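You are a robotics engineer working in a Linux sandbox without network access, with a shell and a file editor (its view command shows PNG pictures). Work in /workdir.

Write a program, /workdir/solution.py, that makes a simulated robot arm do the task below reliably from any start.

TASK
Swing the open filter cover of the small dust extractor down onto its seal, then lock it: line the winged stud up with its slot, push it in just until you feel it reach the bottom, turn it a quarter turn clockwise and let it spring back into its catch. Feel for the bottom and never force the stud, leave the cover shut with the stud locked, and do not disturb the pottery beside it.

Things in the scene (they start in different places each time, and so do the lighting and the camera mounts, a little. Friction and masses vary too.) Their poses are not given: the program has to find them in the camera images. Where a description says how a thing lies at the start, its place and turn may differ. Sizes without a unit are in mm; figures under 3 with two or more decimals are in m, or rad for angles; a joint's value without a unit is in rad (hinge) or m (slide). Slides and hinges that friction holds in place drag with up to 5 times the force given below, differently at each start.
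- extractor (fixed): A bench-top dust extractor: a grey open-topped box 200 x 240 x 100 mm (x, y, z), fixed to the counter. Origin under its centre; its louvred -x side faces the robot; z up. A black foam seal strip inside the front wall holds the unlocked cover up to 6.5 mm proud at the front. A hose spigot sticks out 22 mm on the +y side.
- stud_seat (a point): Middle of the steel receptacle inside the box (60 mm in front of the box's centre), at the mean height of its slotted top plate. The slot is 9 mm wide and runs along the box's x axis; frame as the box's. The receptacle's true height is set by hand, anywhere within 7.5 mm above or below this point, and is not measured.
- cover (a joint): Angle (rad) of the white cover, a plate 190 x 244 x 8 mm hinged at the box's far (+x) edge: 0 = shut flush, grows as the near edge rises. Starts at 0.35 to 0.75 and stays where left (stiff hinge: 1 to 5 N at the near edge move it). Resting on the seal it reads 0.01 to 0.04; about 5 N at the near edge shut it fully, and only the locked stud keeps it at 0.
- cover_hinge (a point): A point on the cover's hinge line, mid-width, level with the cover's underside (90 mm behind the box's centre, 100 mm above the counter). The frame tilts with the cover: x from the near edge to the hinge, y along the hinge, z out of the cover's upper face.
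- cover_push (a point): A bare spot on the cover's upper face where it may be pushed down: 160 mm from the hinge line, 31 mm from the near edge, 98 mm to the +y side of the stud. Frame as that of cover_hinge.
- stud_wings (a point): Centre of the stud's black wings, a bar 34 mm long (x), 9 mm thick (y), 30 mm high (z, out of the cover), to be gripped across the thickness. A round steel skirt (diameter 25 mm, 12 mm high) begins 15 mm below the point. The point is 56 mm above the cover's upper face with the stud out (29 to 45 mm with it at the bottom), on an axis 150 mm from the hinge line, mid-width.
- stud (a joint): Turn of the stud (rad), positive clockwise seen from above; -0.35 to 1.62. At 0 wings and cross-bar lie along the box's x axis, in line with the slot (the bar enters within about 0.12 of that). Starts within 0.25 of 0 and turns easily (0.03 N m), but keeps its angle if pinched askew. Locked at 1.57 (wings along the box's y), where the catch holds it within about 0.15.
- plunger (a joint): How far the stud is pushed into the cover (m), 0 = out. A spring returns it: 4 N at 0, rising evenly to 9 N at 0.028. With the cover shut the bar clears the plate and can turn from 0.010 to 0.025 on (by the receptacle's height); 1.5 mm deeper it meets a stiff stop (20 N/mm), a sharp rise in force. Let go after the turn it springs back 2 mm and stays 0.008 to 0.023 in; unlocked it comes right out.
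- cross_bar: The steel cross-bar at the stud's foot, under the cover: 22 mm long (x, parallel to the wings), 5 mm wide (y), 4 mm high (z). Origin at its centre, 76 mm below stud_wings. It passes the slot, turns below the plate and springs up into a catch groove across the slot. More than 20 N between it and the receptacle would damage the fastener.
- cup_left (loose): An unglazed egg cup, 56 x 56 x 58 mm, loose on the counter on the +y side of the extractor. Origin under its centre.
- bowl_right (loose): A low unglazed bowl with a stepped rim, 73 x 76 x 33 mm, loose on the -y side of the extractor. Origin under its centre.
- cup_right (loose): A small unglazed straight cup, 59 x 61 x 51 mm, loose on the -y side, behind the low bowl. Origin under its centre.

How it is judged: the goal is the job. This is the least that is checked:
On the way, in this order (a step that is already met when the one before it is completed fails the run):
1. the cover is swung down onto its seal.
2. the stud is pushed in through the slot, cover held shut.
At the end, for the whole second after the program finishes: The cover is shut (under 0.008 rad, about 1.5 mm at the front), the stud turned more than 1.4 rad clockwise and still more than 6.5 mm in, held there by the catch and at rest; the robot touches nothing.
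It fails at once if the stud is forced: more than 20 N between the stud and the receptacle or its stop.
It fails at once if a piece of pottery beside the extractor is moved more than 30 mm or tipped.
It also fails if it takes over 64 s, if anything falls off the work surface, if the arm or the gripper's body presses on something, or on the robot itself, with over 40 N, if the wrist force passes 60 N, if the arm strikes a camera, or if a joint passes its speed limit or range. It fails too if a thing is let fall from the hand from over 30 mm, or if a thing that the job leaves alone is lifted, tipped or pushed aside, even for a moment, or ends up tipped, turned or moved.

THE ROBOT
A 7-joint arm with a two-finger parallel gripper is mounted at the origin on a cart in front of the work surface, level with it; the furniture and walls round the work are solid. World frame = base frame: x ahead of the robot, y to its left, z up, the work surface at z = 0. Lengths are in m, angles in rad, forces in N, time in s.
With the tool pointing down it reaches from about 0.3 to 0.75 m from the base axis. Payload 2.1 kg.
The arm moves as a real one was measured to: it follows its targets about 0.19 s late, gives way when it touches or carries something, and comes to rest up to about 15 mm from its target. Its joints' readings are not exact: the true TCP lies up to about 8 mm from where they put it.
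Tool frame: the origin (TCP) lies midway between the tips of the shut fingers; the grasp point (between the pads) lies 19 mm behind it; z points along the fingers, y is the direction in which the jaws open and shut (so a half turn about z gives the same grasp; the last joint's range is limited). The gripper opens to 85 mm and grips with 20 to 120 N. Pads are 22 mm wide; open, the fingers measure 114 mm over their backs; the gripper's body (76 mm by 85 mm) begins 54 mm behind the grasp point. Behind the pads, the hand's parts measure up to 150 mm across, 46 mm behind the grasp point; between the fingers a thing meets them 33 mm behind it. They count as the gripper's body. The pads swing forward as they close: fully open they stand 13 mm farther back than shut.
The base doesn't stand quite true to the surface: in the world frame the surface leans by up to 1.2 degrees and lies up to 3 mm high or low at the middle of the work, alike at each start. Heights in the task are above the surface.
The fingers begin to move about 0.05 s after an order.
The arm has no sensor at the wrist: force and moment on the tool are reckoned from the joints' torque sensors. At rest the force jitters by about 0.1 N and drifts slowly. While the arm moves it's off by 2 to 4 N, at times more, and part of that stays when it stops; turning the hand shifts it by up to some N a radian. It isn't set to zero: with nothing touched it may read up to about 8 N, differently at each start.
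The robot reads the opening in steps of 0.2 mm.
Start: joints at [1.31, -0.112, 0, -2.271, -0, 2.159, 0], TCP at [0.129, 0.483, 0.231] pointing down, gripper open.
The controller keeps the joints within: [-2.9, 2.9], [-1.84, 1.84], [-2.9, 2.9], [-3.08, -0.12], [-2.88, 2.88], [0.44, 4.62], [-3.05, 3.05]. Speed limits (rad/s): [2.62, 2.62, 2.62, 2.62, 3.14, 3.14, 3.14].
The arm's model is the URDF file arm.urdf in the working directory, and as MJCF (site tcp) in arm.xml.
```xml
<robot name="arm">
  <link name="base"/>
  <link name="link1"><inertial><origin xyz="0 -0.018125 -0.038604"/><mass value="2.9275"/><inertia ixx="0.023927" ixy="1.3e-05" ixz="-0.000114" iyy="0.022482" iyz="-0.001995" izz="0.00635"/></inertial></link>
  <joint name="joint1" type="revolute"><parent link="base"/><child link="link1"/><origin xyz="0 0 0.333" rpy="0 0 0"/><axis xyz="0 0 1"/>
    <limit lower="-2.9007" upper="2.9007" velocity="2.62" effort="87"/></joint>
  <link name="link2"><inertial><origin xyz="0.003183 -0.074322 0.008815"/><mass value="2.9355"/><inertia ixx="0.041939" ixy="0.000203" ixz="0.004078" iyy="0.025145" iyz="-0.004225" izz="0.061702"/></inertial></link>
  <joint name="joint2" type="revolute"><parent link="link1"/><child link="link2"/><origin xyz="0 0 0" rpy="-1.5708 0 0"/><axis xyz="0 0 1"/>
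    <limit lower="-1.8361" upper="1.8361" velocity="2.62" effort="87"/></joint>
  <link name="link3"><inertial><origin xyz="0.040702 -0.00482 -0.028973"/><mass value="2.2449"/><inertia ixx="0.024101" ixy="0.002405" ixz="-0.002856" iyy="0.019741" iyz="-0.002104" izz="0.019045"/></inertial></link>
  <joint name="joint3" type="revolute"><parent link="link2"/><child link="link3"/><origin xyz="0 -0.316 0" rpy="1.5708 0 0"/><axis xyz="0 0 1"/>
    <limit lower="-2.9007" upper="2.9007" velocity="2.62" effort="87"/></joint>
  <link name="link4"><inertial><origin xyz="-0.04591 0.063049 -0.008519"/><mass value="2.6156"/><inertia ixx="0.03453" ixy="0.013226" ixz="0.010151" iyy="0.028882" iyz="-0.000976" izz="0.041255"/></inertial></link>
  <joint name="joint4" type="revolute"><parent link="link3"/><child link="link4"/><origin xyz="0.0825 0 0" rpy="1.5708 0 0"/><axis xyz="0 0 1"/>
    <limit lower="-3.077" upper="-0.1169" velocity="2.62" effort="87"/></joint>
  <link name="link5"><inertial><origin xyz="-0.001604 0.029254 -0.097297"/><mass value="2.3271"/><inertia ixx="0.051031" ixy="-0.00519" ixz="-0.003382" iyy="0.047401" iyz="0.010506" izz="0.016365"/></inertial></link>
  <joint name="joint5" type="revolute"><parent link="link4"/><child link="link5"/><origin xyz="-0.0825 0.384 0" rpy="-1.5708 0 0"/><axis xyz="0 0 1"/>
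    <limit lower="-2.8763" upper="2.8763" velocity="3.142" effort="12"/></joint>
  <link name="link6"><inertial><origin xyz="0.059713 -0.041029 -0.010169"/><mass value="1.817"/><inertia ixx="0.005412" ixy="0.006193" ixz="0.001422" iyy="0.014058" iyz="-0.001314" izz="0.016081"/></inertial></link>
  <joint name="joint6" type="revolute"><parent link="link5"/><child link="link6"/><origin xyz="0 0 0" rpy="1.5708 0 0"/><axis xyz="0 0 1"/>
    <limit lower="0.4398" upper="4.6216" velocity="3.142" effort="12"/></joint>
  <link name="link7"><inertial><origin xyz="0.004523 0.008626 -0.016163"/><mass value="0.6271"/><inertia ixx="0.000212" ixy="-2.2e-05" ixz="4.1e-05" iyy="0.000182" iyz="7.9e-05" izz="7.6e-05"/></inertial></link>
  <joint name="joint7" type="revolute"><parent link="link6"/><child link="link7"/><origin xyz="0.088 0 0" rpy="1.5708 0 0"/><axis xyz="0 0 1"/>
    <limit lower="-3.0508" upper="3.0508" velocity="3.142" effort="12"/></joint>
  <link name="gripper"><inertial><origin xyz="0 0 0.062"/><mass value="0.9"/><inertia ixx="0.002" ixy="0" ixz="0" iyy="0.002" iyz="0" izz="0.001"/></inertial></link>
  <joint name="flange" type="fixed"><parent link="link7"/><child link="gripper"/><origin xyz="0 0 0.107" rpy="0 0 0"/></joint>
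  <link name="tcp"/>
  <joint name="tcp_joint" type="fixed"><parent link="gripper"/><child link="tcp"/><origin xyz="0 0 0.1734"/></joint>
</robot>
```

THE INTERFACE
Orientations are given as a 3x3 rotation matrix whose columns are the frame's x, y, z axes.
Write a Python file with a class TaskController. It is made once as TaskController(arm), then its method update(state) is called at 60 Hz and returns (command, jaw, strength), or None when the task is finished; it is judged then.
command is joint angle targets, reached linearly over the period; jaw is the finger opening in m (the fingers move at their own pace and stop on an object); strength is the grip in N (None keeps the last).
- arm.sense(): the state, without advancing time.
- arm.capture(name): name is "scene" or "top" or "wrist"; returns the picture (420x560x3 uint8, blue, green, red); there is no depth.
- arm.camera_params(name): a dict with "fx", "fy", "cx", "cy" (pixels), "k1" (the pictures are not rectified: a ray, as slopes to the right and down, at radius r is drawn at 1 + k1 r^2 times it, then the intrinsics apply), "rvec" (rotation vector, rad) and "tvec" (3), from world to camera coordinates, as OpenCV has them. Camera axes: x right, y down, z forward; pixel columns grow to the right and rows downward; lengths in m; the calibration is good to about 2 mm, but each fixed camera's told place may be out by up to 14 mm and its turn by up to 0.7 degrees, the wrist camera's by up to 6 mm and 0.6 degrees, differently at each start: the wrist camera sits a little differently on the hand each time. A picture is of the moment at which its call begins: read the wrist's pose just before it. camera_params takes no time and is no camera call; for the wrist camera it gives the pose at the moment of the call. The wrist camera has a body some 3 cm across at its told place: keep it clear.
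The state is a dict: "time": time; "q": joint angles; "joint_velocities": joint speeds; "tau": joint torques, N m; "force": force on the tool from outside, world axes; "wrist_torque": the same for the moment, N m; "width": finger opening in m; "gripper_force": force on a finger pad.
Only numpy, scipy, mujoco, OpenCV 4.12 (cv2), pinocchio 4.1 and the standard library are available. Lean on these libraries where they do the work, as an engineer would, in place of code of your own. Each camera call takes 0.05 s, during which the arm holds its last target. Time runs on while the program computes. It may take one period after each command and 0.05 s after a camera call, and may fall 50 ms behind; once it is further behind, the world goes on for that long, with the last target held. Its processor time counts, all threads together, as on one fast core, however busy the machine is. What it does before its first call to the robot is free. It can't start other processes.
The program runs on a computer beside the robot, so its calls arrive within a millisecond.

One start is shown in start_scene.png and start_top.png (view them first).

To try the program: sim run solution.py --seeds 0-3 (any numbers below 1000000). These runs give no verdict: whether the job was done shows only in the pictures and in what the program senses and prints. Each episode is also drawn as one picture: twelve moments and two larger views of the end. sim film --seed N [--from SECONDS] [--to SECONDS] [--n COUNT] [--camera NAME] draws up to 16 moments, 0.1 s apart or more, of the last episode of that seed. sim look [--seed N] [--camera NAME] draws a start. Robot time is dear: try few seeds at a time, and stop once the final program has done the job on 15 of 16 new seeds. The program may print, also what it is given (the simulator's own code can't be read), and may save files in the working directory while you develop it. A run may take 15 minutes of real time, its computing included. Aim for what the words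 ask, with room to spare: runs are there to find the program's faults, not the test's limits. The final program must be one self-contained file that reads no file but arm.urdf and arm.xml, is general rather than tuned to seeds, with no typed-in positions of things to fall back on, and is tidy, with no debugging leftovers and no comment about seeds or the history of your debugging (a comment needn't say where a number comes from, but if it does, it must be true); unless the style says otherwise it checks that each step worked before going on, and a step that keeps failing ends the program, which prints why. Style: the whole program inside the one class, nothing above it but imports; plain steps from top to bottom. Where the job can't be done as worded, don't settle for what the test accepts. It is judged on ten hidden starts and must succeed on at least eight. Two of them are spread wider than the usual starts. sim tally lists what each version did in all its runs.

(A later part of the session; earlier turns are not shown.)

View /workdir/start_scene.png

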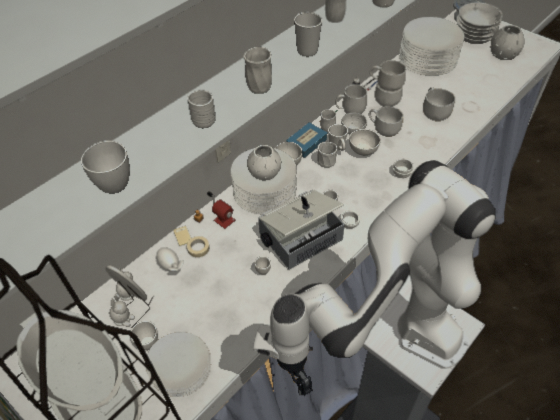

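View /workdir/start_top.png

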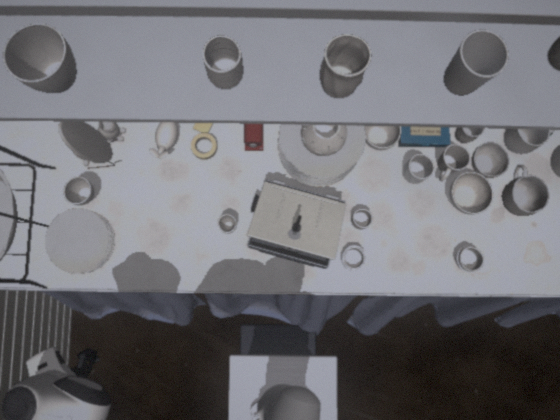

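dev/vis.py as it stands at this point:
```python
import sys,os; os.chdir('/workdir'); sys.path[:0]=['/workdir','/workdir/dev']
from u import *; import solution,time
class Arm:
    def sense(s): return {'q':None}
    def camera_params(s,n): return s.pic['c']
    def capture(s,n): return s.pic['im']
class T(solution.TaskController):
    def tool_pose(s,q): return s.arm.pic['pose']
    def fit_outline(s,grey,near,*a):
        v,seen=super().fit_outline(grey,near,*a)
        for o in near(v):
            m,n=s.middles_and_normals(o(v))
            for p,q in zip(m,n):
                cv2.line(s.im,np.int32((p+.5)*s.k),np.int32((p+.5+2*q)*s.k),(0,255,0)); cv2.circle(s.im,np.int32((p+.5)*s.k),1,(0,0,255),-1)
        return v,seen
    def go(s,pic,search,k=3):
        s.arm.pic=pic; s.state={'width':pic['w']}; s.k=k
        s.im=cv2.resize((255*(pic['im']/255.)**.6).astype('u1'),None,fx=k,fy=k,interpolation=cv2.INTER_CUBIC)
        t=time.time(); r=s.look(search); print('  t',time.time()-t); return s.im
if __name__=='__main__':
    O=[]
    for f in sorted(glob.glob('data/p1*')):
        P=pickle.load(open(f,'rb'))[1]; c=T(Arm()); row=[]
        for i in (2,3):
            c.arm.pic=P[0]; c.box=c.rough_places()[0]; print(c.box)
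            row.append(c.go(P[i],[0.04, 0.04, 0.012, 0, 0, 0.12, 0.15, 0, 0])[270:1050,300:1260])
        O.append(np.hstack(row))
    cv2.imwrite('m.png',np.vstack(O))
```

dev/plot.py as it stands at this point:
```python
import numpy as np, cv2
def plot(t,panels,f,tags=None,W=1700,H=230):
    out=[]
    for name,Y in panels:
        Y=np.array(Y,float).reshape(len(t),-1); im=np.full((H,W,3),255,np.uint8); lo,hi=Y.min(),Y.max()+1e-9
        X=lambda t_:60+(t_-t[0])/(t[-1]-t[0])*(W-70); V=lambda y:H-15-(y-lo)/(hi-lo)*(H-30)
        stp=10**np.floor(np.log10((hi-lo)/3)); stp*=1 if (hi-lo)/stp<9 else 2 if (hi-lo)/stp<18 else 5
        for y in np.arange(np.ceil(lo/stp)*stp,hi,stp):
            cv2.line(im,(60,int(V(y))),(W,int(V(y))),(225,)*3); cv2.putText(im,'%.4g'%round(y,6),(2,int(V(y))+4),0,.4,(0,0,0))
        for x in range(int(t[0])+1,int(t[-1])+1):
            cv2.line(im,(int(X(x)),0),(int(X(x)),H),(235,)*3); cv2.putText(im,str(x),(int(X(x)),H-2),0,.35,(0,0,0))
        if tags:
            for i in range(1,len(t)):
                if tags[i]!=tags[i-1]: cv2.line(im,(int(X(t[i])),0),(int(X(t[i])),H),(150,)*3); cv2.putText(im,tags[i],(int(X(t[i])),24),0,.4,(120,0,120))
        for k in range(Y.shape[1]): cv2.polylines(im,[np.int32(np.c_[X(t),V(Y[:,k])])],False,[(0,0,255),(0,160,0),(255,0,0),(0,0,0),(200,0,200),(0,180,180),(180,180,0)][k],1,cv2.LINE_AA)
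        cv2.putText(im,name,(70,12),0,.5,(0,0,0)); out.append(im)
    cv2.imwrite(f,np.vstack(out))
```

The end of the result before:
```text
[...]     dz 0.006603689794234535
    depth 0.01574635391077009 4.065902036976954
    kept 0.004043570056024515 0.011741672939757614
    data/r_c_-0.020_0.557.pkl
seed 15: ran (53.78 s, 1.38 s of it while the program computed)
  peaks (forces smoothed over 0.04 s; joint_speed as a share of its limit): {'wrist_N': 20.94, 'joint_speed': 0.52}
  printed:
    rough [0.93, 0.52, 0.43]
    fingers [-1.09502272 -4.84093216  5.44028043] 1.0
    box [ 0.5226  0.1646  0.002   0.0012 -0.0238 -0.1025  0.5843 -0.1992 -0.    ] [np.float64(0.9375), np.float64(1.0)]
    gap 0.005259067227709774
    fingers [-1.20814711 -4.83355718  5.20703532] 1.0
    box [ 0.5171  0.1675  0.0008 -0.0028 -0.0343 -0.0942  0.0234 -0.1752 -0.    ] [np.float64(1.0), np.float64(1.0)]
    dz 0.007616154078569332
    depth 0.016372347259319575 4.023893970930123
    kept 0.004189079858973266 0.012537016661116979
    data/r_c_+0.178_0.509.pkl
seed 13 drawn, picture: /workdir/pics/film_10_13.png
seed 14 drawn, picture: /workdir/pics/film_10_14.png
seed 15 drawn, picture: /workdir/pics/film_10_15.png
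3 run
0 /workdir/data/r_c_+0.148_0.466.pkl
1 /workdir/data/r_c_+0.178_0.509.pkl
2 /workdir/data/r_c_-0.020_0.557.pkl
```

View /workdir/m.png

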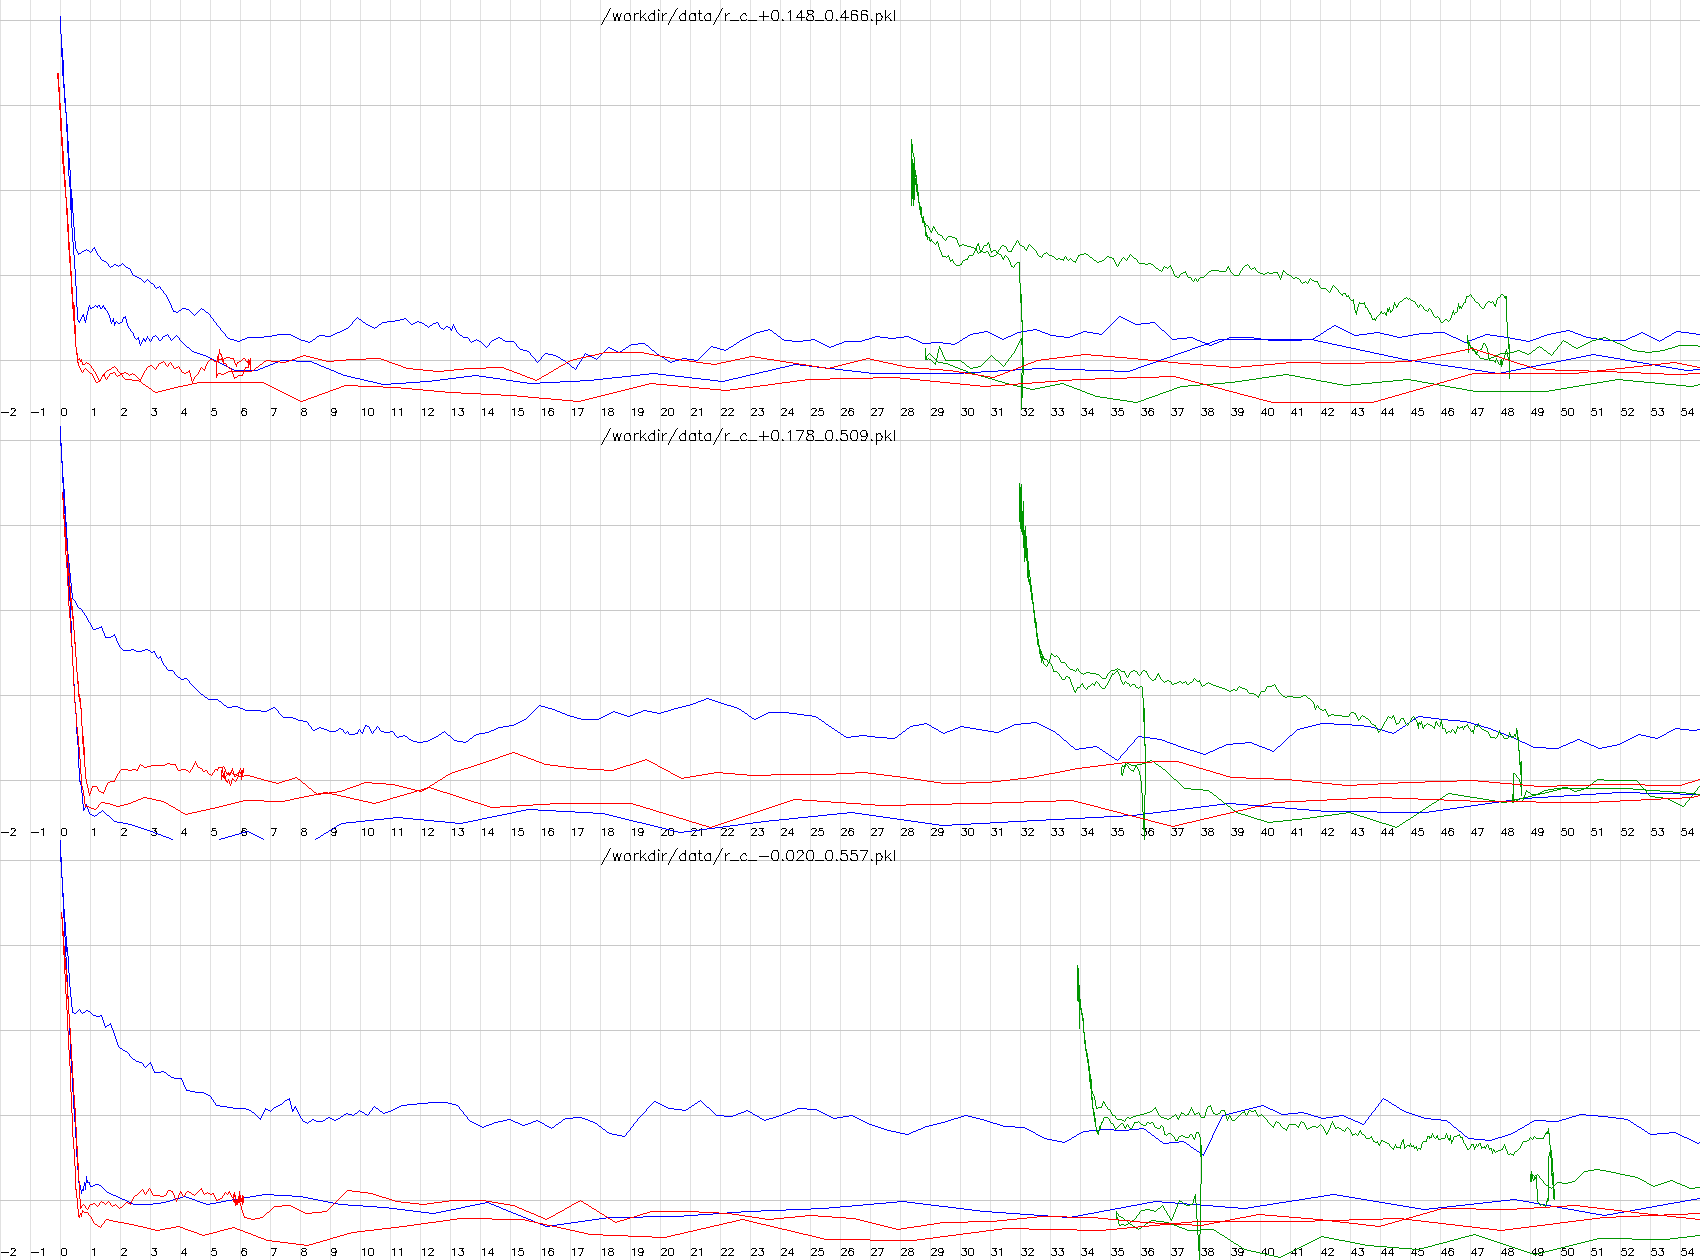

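```bash
cd /workdir; cat > dev/fin.py <<'E'
from vis import *
O=[]
for f in sorted(glob.glob('data/r_%s*'%sys.argv[1])):
    L,P,box=pickle.load(open(f,'rb')); c=solution.TaskController(None); c.box=box; print(f)
    for p in P[2:]:
        g=cv2.cvtColor(p['im'],6).astype('f4'); R=p['pose'][1]; px=lambda X:c.project(p['c'],X-R@P[-1]['shift'])
        b=box.copy(); b[2]=P[2]['box'][2]; out=''
        body=lambda b:px(c.body_edges(b))
        # cover side edges, either polarity
        b,seen=c.fit_outline(g,lambda b:[body],b,np.array([.01,.01,.01,1e-5,1e-5,.02,.02,1e-5,1e-5]),(4,3,2,2))
        if p['w']>.08 and p['t']>25:
            b1=b.copy(); b1[8]=.015
            b2,s2=c.fit_outline(g,lambda b:[c.stud_edges(b,px)],b1,np.array([.002,.002,1e-5,1e-5,1e-5,1e-5,1e-5,.3,.01]),(8,5,3,2,2)); out=(b2[7:],s2)
        E=[]
        gg=cv2.GaussianBlur(g,(0,0),.7)
        for sy in (-1,1):
            xs=np.linspace(-.185,-.15,40); ys=sy*np.arange(.116,.130,.0001); b0=box.copy(); b0[6]=0
            G=np.array([[ [x,y,.006] for y in ys] for x in xs]); pr=c.sample(gg,px(c.on_cover(G.reshape(-1,3),b0))).reshape(len(xs),-1)
            d=np.abs(np.median(pr[:,6:]-pr[:,:-6],0)); E.append(ys[3+d.argmax()])
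        print('%.1f %s w=%.3f z=%.4f cover %.4f'%(p['t'],p['tag'],p['w'],p['pose'][0][2],b[6]),'width %.1f'%(1e3*(E[1]-E[0])),out)
    O.append(np.hstack([p['im'] for p in (P[3],[p for p in P if p['tag']=='push_to_'][-1],P[-2])]))
    A=lambda k:np.array([l[k] for l in L if 18<l['time']<38])
cv2.imwrite('m.png',np.vstack(O))
from plot import plot
plot(A('time'),[('tau7',A('tau')[:,6]),('Mz',A('wrist_torque')[:,2]),('F',A('force')),('gf',A('gripper_force')),('z',np.clip(A('p')[:,2],0,.165))],'p0.png',list(A('tag')),H=180)
E
cd dev; python3 fin.py c
```

View /workdir/m.png

View /workdir/p0.png

```text
data/r_c_+0.148_0.466.pkl
16.2 look_at_ w=0.085 z=0.2096 cover 0.0060 width 243.8 
22.4 turn_stu w=0.008 z=0.1609 cover -0.0006 width 245.5 
23.1 push_to_ w=0.008 z=0.1608 cover 0.0021 width 245.3 
23.8 push_to_ w=0.008 z=0.1598 cover 0.0009 width 245.2 
24.5 push_to_ w=0.008 z=0.1574 cover 0.0020 width 245.0 
25.3 push_to_ w=0.008 z=0.1553 cover 0.0044 width 243.8 
26.0 push_to_ w=0.008 z=0.1514 cover -0.0006 width 243.2 
26.7 push_to_ w=0.008 z=0.1471 cover -0.0035 width 242.4 
27.4 push_to_ w=0.008 z=0.1431 cover -0.0049 width 242.0 
28.1 push_to_ w=0.008 z=0.1410 cover -0.0035 width 242.0 
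28.5 push_to_ w=0.008 z=0.1409 cover -0.0053 width 242.0 
38.8 peek w=0.085 z=0.2118 cover -0.0042 width 243.3 (array([1.5807, 0.0048]), [np.float64(1.0)])
47.0 let_go w=0.000 z=0.1125 cover -0.0219 width 254.7 
51.3 peek w=0.085 z=0.2125 cover -0.0024 width 243.6 (array([1.5696, 0.0044]), [np.float64(1.0)])
51.3  w=0.085 z=0.2125 cover -0.0062 width 241.4 (array([1.5709, 0.0049]), [np.float64(1.0)])
data/r_c_+0.178_0.509.pkl
16.6 look_at_ w=0.085 z=0.2077 cover 0.0210 width 240.9 
23.5 turn_stu w=0.008 z=0.1623 cover -0.0077 width 241.1 
24.2 push_to_ w=0.008 z=0.1623 cover -0.0047 width 240.9 
24.9 push_to_ w=0.008 z=0.1612 cover -0.0151 width 240.9 
25.6 push_to_ w=0.008 z=0.1594 cover -0.0073 width 240.1 
26.3 push_to_ w=0.008 z=0.1566 cover -0.0115 width 240.7 
27.1 push_to_ w=0.008 z=0.1524 cover -0.0154 width 240.0 
27.8 push_to_ w=0.008 z=0.1483 cover -0.0173 width 255.1 
28.5 push_to_ w=0.008 z=0.1461 cover -0.0111 width 252.6 
29.1 push_to_ w=0.008 z=0.1459 cover -0.0143 width 252.4 
39.2 peek w=0.085 z=0.2137 cover 0.0121 width 241.8 (array([1.5645, 0.0058]), [np.float64(1.0)])
47.9 let_go w=0.000 z=0.1137 cover -0.0229 width 243.6 
52.3 peek w=0.085 z=0.2145 cover 0.0101 width 241.7 (array([1.5765, 0.0046]), [np.float64(1.0)])
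52.3  w=0.085 z=0.2145 cover 0.0032 width 241.6 (array([1.5747, 0.0049]), [np.float64(1.0)])
data/r_c_-0.020_0.557.pkl
16.4 look_at_ w=0.085 z=0.2035 cover -0.0036 width 243.5 
22.9 turn_stu w=0.008 z=0.1603 cover -0.0186 width 240.4 
23.6 push_to_ w=0.008 z=0.1602 cover -0.0131 width 240.6 
24.4 push_to_ w=0.008 z=0.1586 cover -0.0156 width 240.6 
25.1 push_to_ w=0.008 z=0.1566 cover -0.0197 width 240.3 
25.8 push_to_ w=0.008 z=0.1548 cover -0.0123 width 240.4 
26.5 push_to_ w=0.008 z=0.1510 cover -0.0163 width 240.5 
27.2 push_to_ w=0.008 z=0.1467 cover -0.0128 width 240.2 
27.9 push_to_ w=0.008 z=0.1448 cover -0.0235 width 240.3 
28.7 push_to_ w=0.008 z=0.1445 cover -0.0211 width 240.2 
28.8 push_to_ w=0.008 z=0.1445 cover -0.0208 width 240.4 
39.1 peek w=0.085 z=0.2114 cover -0.0076 width 242.3 (array([1.5847, 0.0038]), [np.float64(0.9859154929577465)])
47.2 let_go w=0.000 z=0.1106 cover 0.0227 width 242.5 
51.4 peek w=0.085 z=0.2105 cover -0.0087 width 242.8 (array([1.5845, 0.0031]), [np.float64(0.9577464788732394)])
51.5  w=0.085 z=0.2105 cover -0.0091 width 242.3 (array([1.5793, 0.0027]), [np.float64(0.9577464788732394)])
```

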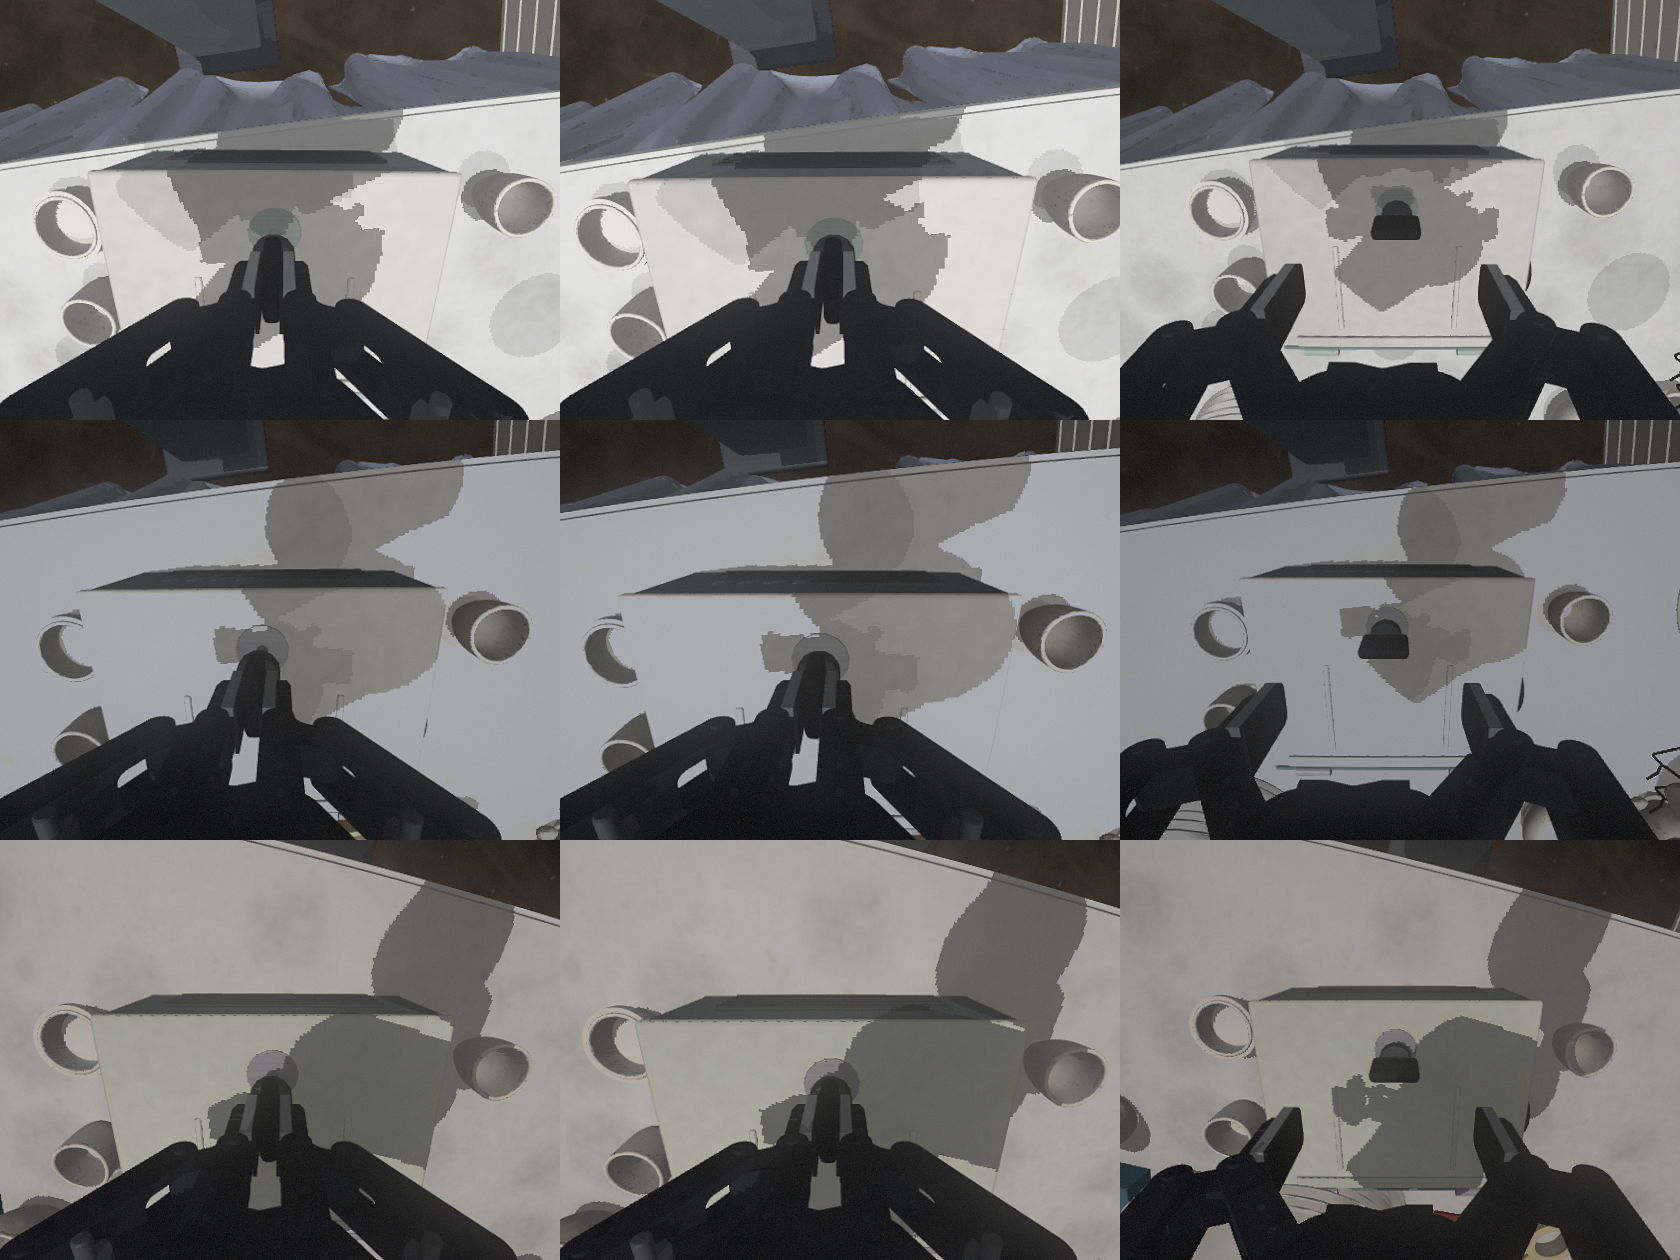

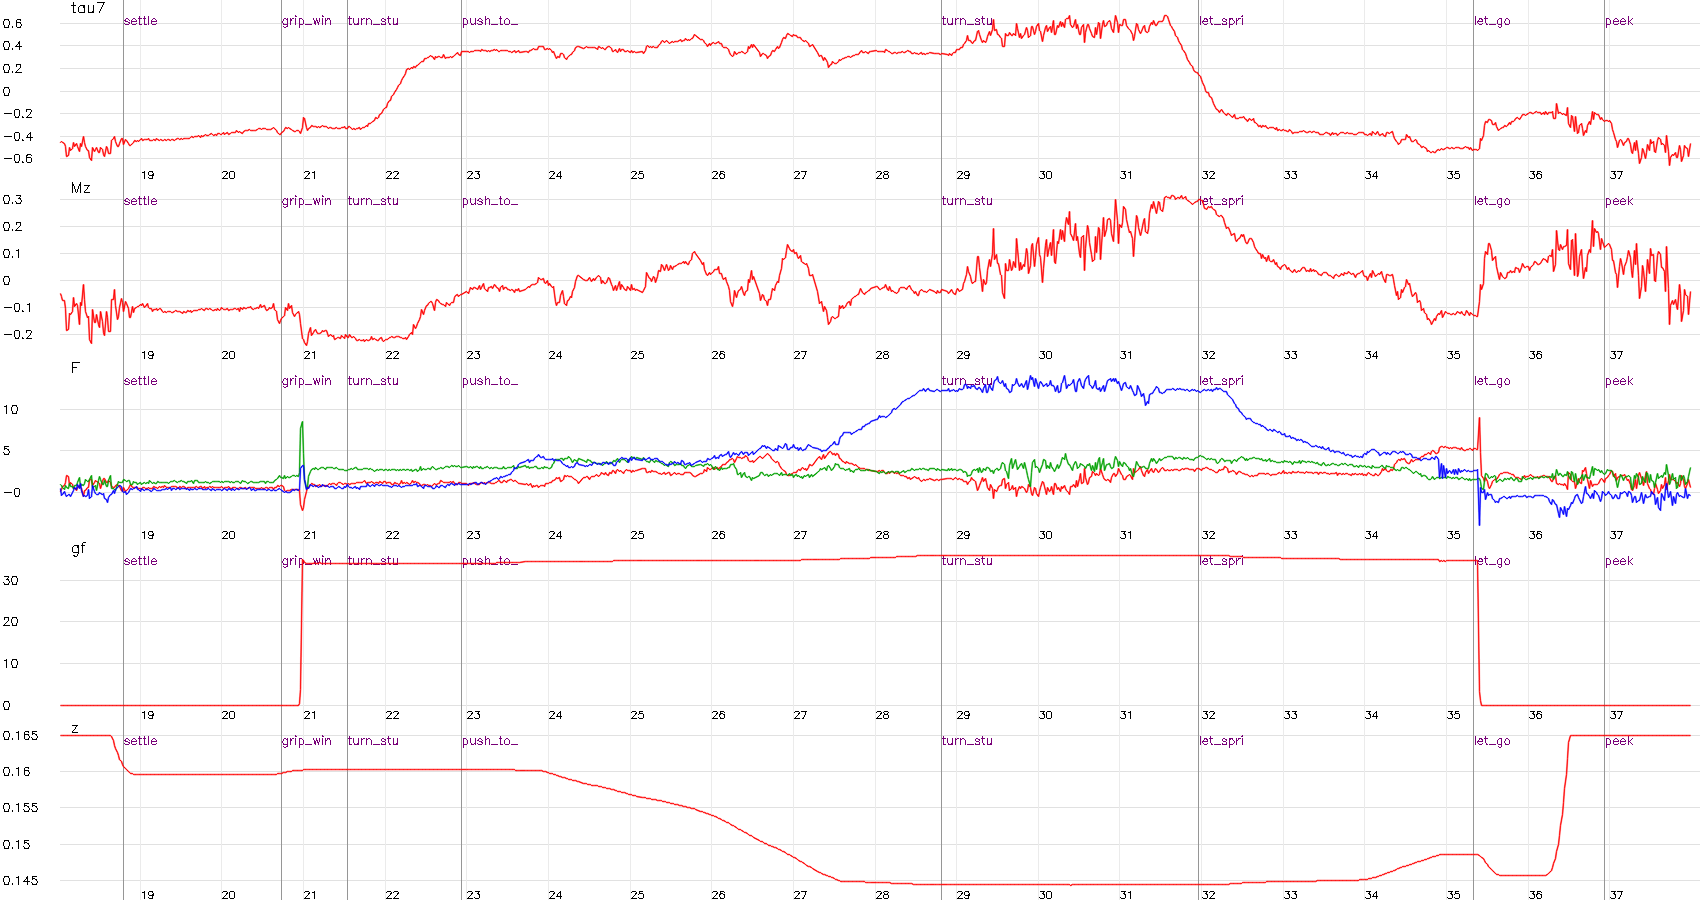

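```bash
cd /workdir; cat > dev/dep.py <<'E'
from vis import *
O=[]
for f in sorted(glob.glob('data/r_%s*'%sys.argv[1])):
    L,P,box=pickle.load(open(f,'rb')); c=T(Arm()); c.box=box; print(f); row=[]
    for p,turn,dep in ((P[2],P[3]['box'][7],0),(P[-2],1.57,.012)):
        g=cv2.cvtColor(p['im'],6).astype('f4'); R=p['pose'][1]; px=lambda X:c.project(p['c'],X-R@P[-1]['shift'])
        b=box.copy(); b[2]=P[2]['box'][2]; b[7:]=turn,dep
        c.k=8; c.im=cv2.resize((255*(p['im']/255.)**.5).astype('u1'),None,fx=8,fy=8,interpolation=cv2.INTER_CUBIC)
        b2,s2=c.fit_outline(g,lambda b:[c.stud_edges(b,px)],b,np.array([.02,.02,.02,1e-5,1e-5,1e-5,1e-5,.3,1e-5]),(8,5,3,2,2,2))
        print(c.on_stud([0,0,0],b2)*1e3,b2[7],s2,p['pose'][0]*1e3)
        u,v=np.int32(px(c.on_stud([0,0,-.02],b2))*8); row.append(c.im[v-400:v+400,u-300:u+300])
    O.append(np.vstack(row))
cv2.imwrite('m.png',np.hstack(O))
E
cd dev; python3 dep.py c
```

View /workdir/m.png

```text
data/r_c_+0.148_0.466.pkl
[397.6642 144.6204 166.6808] 0.20515841317224226 [np.float64(0.9523809523809523)] [399.5842 139.5381 209.5517]
[397.085  144.9174 150.6322] 1.5692652261169493 [np.float64(1.0)] [395.321  143.7867 212.4968]
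data/r_c_+0.178_0.509.pkl
[454.4485 173.8618 164.1917] -0.17853703439876284 [np.float64(1.0)] [459.839  167.8606 207.6836]
[454.2664 173.817  152.9617] 1.5732796476137147 [np.float64(1.0)] [452.1612 173.12   214.523 ]
data/r_c_-0.020_0.557.pkl
[501.945  -53.694  162.9595] -0.014299836813793005 [np.float64(0.9846153846153847)] [504.083  -59.3168 203.5368]
[500.2223 -54.2185 154.988 ] 1.5795054817316514 [np.float64(0.9583333333333334)] [501.9644 -54.832  210.5311]
```

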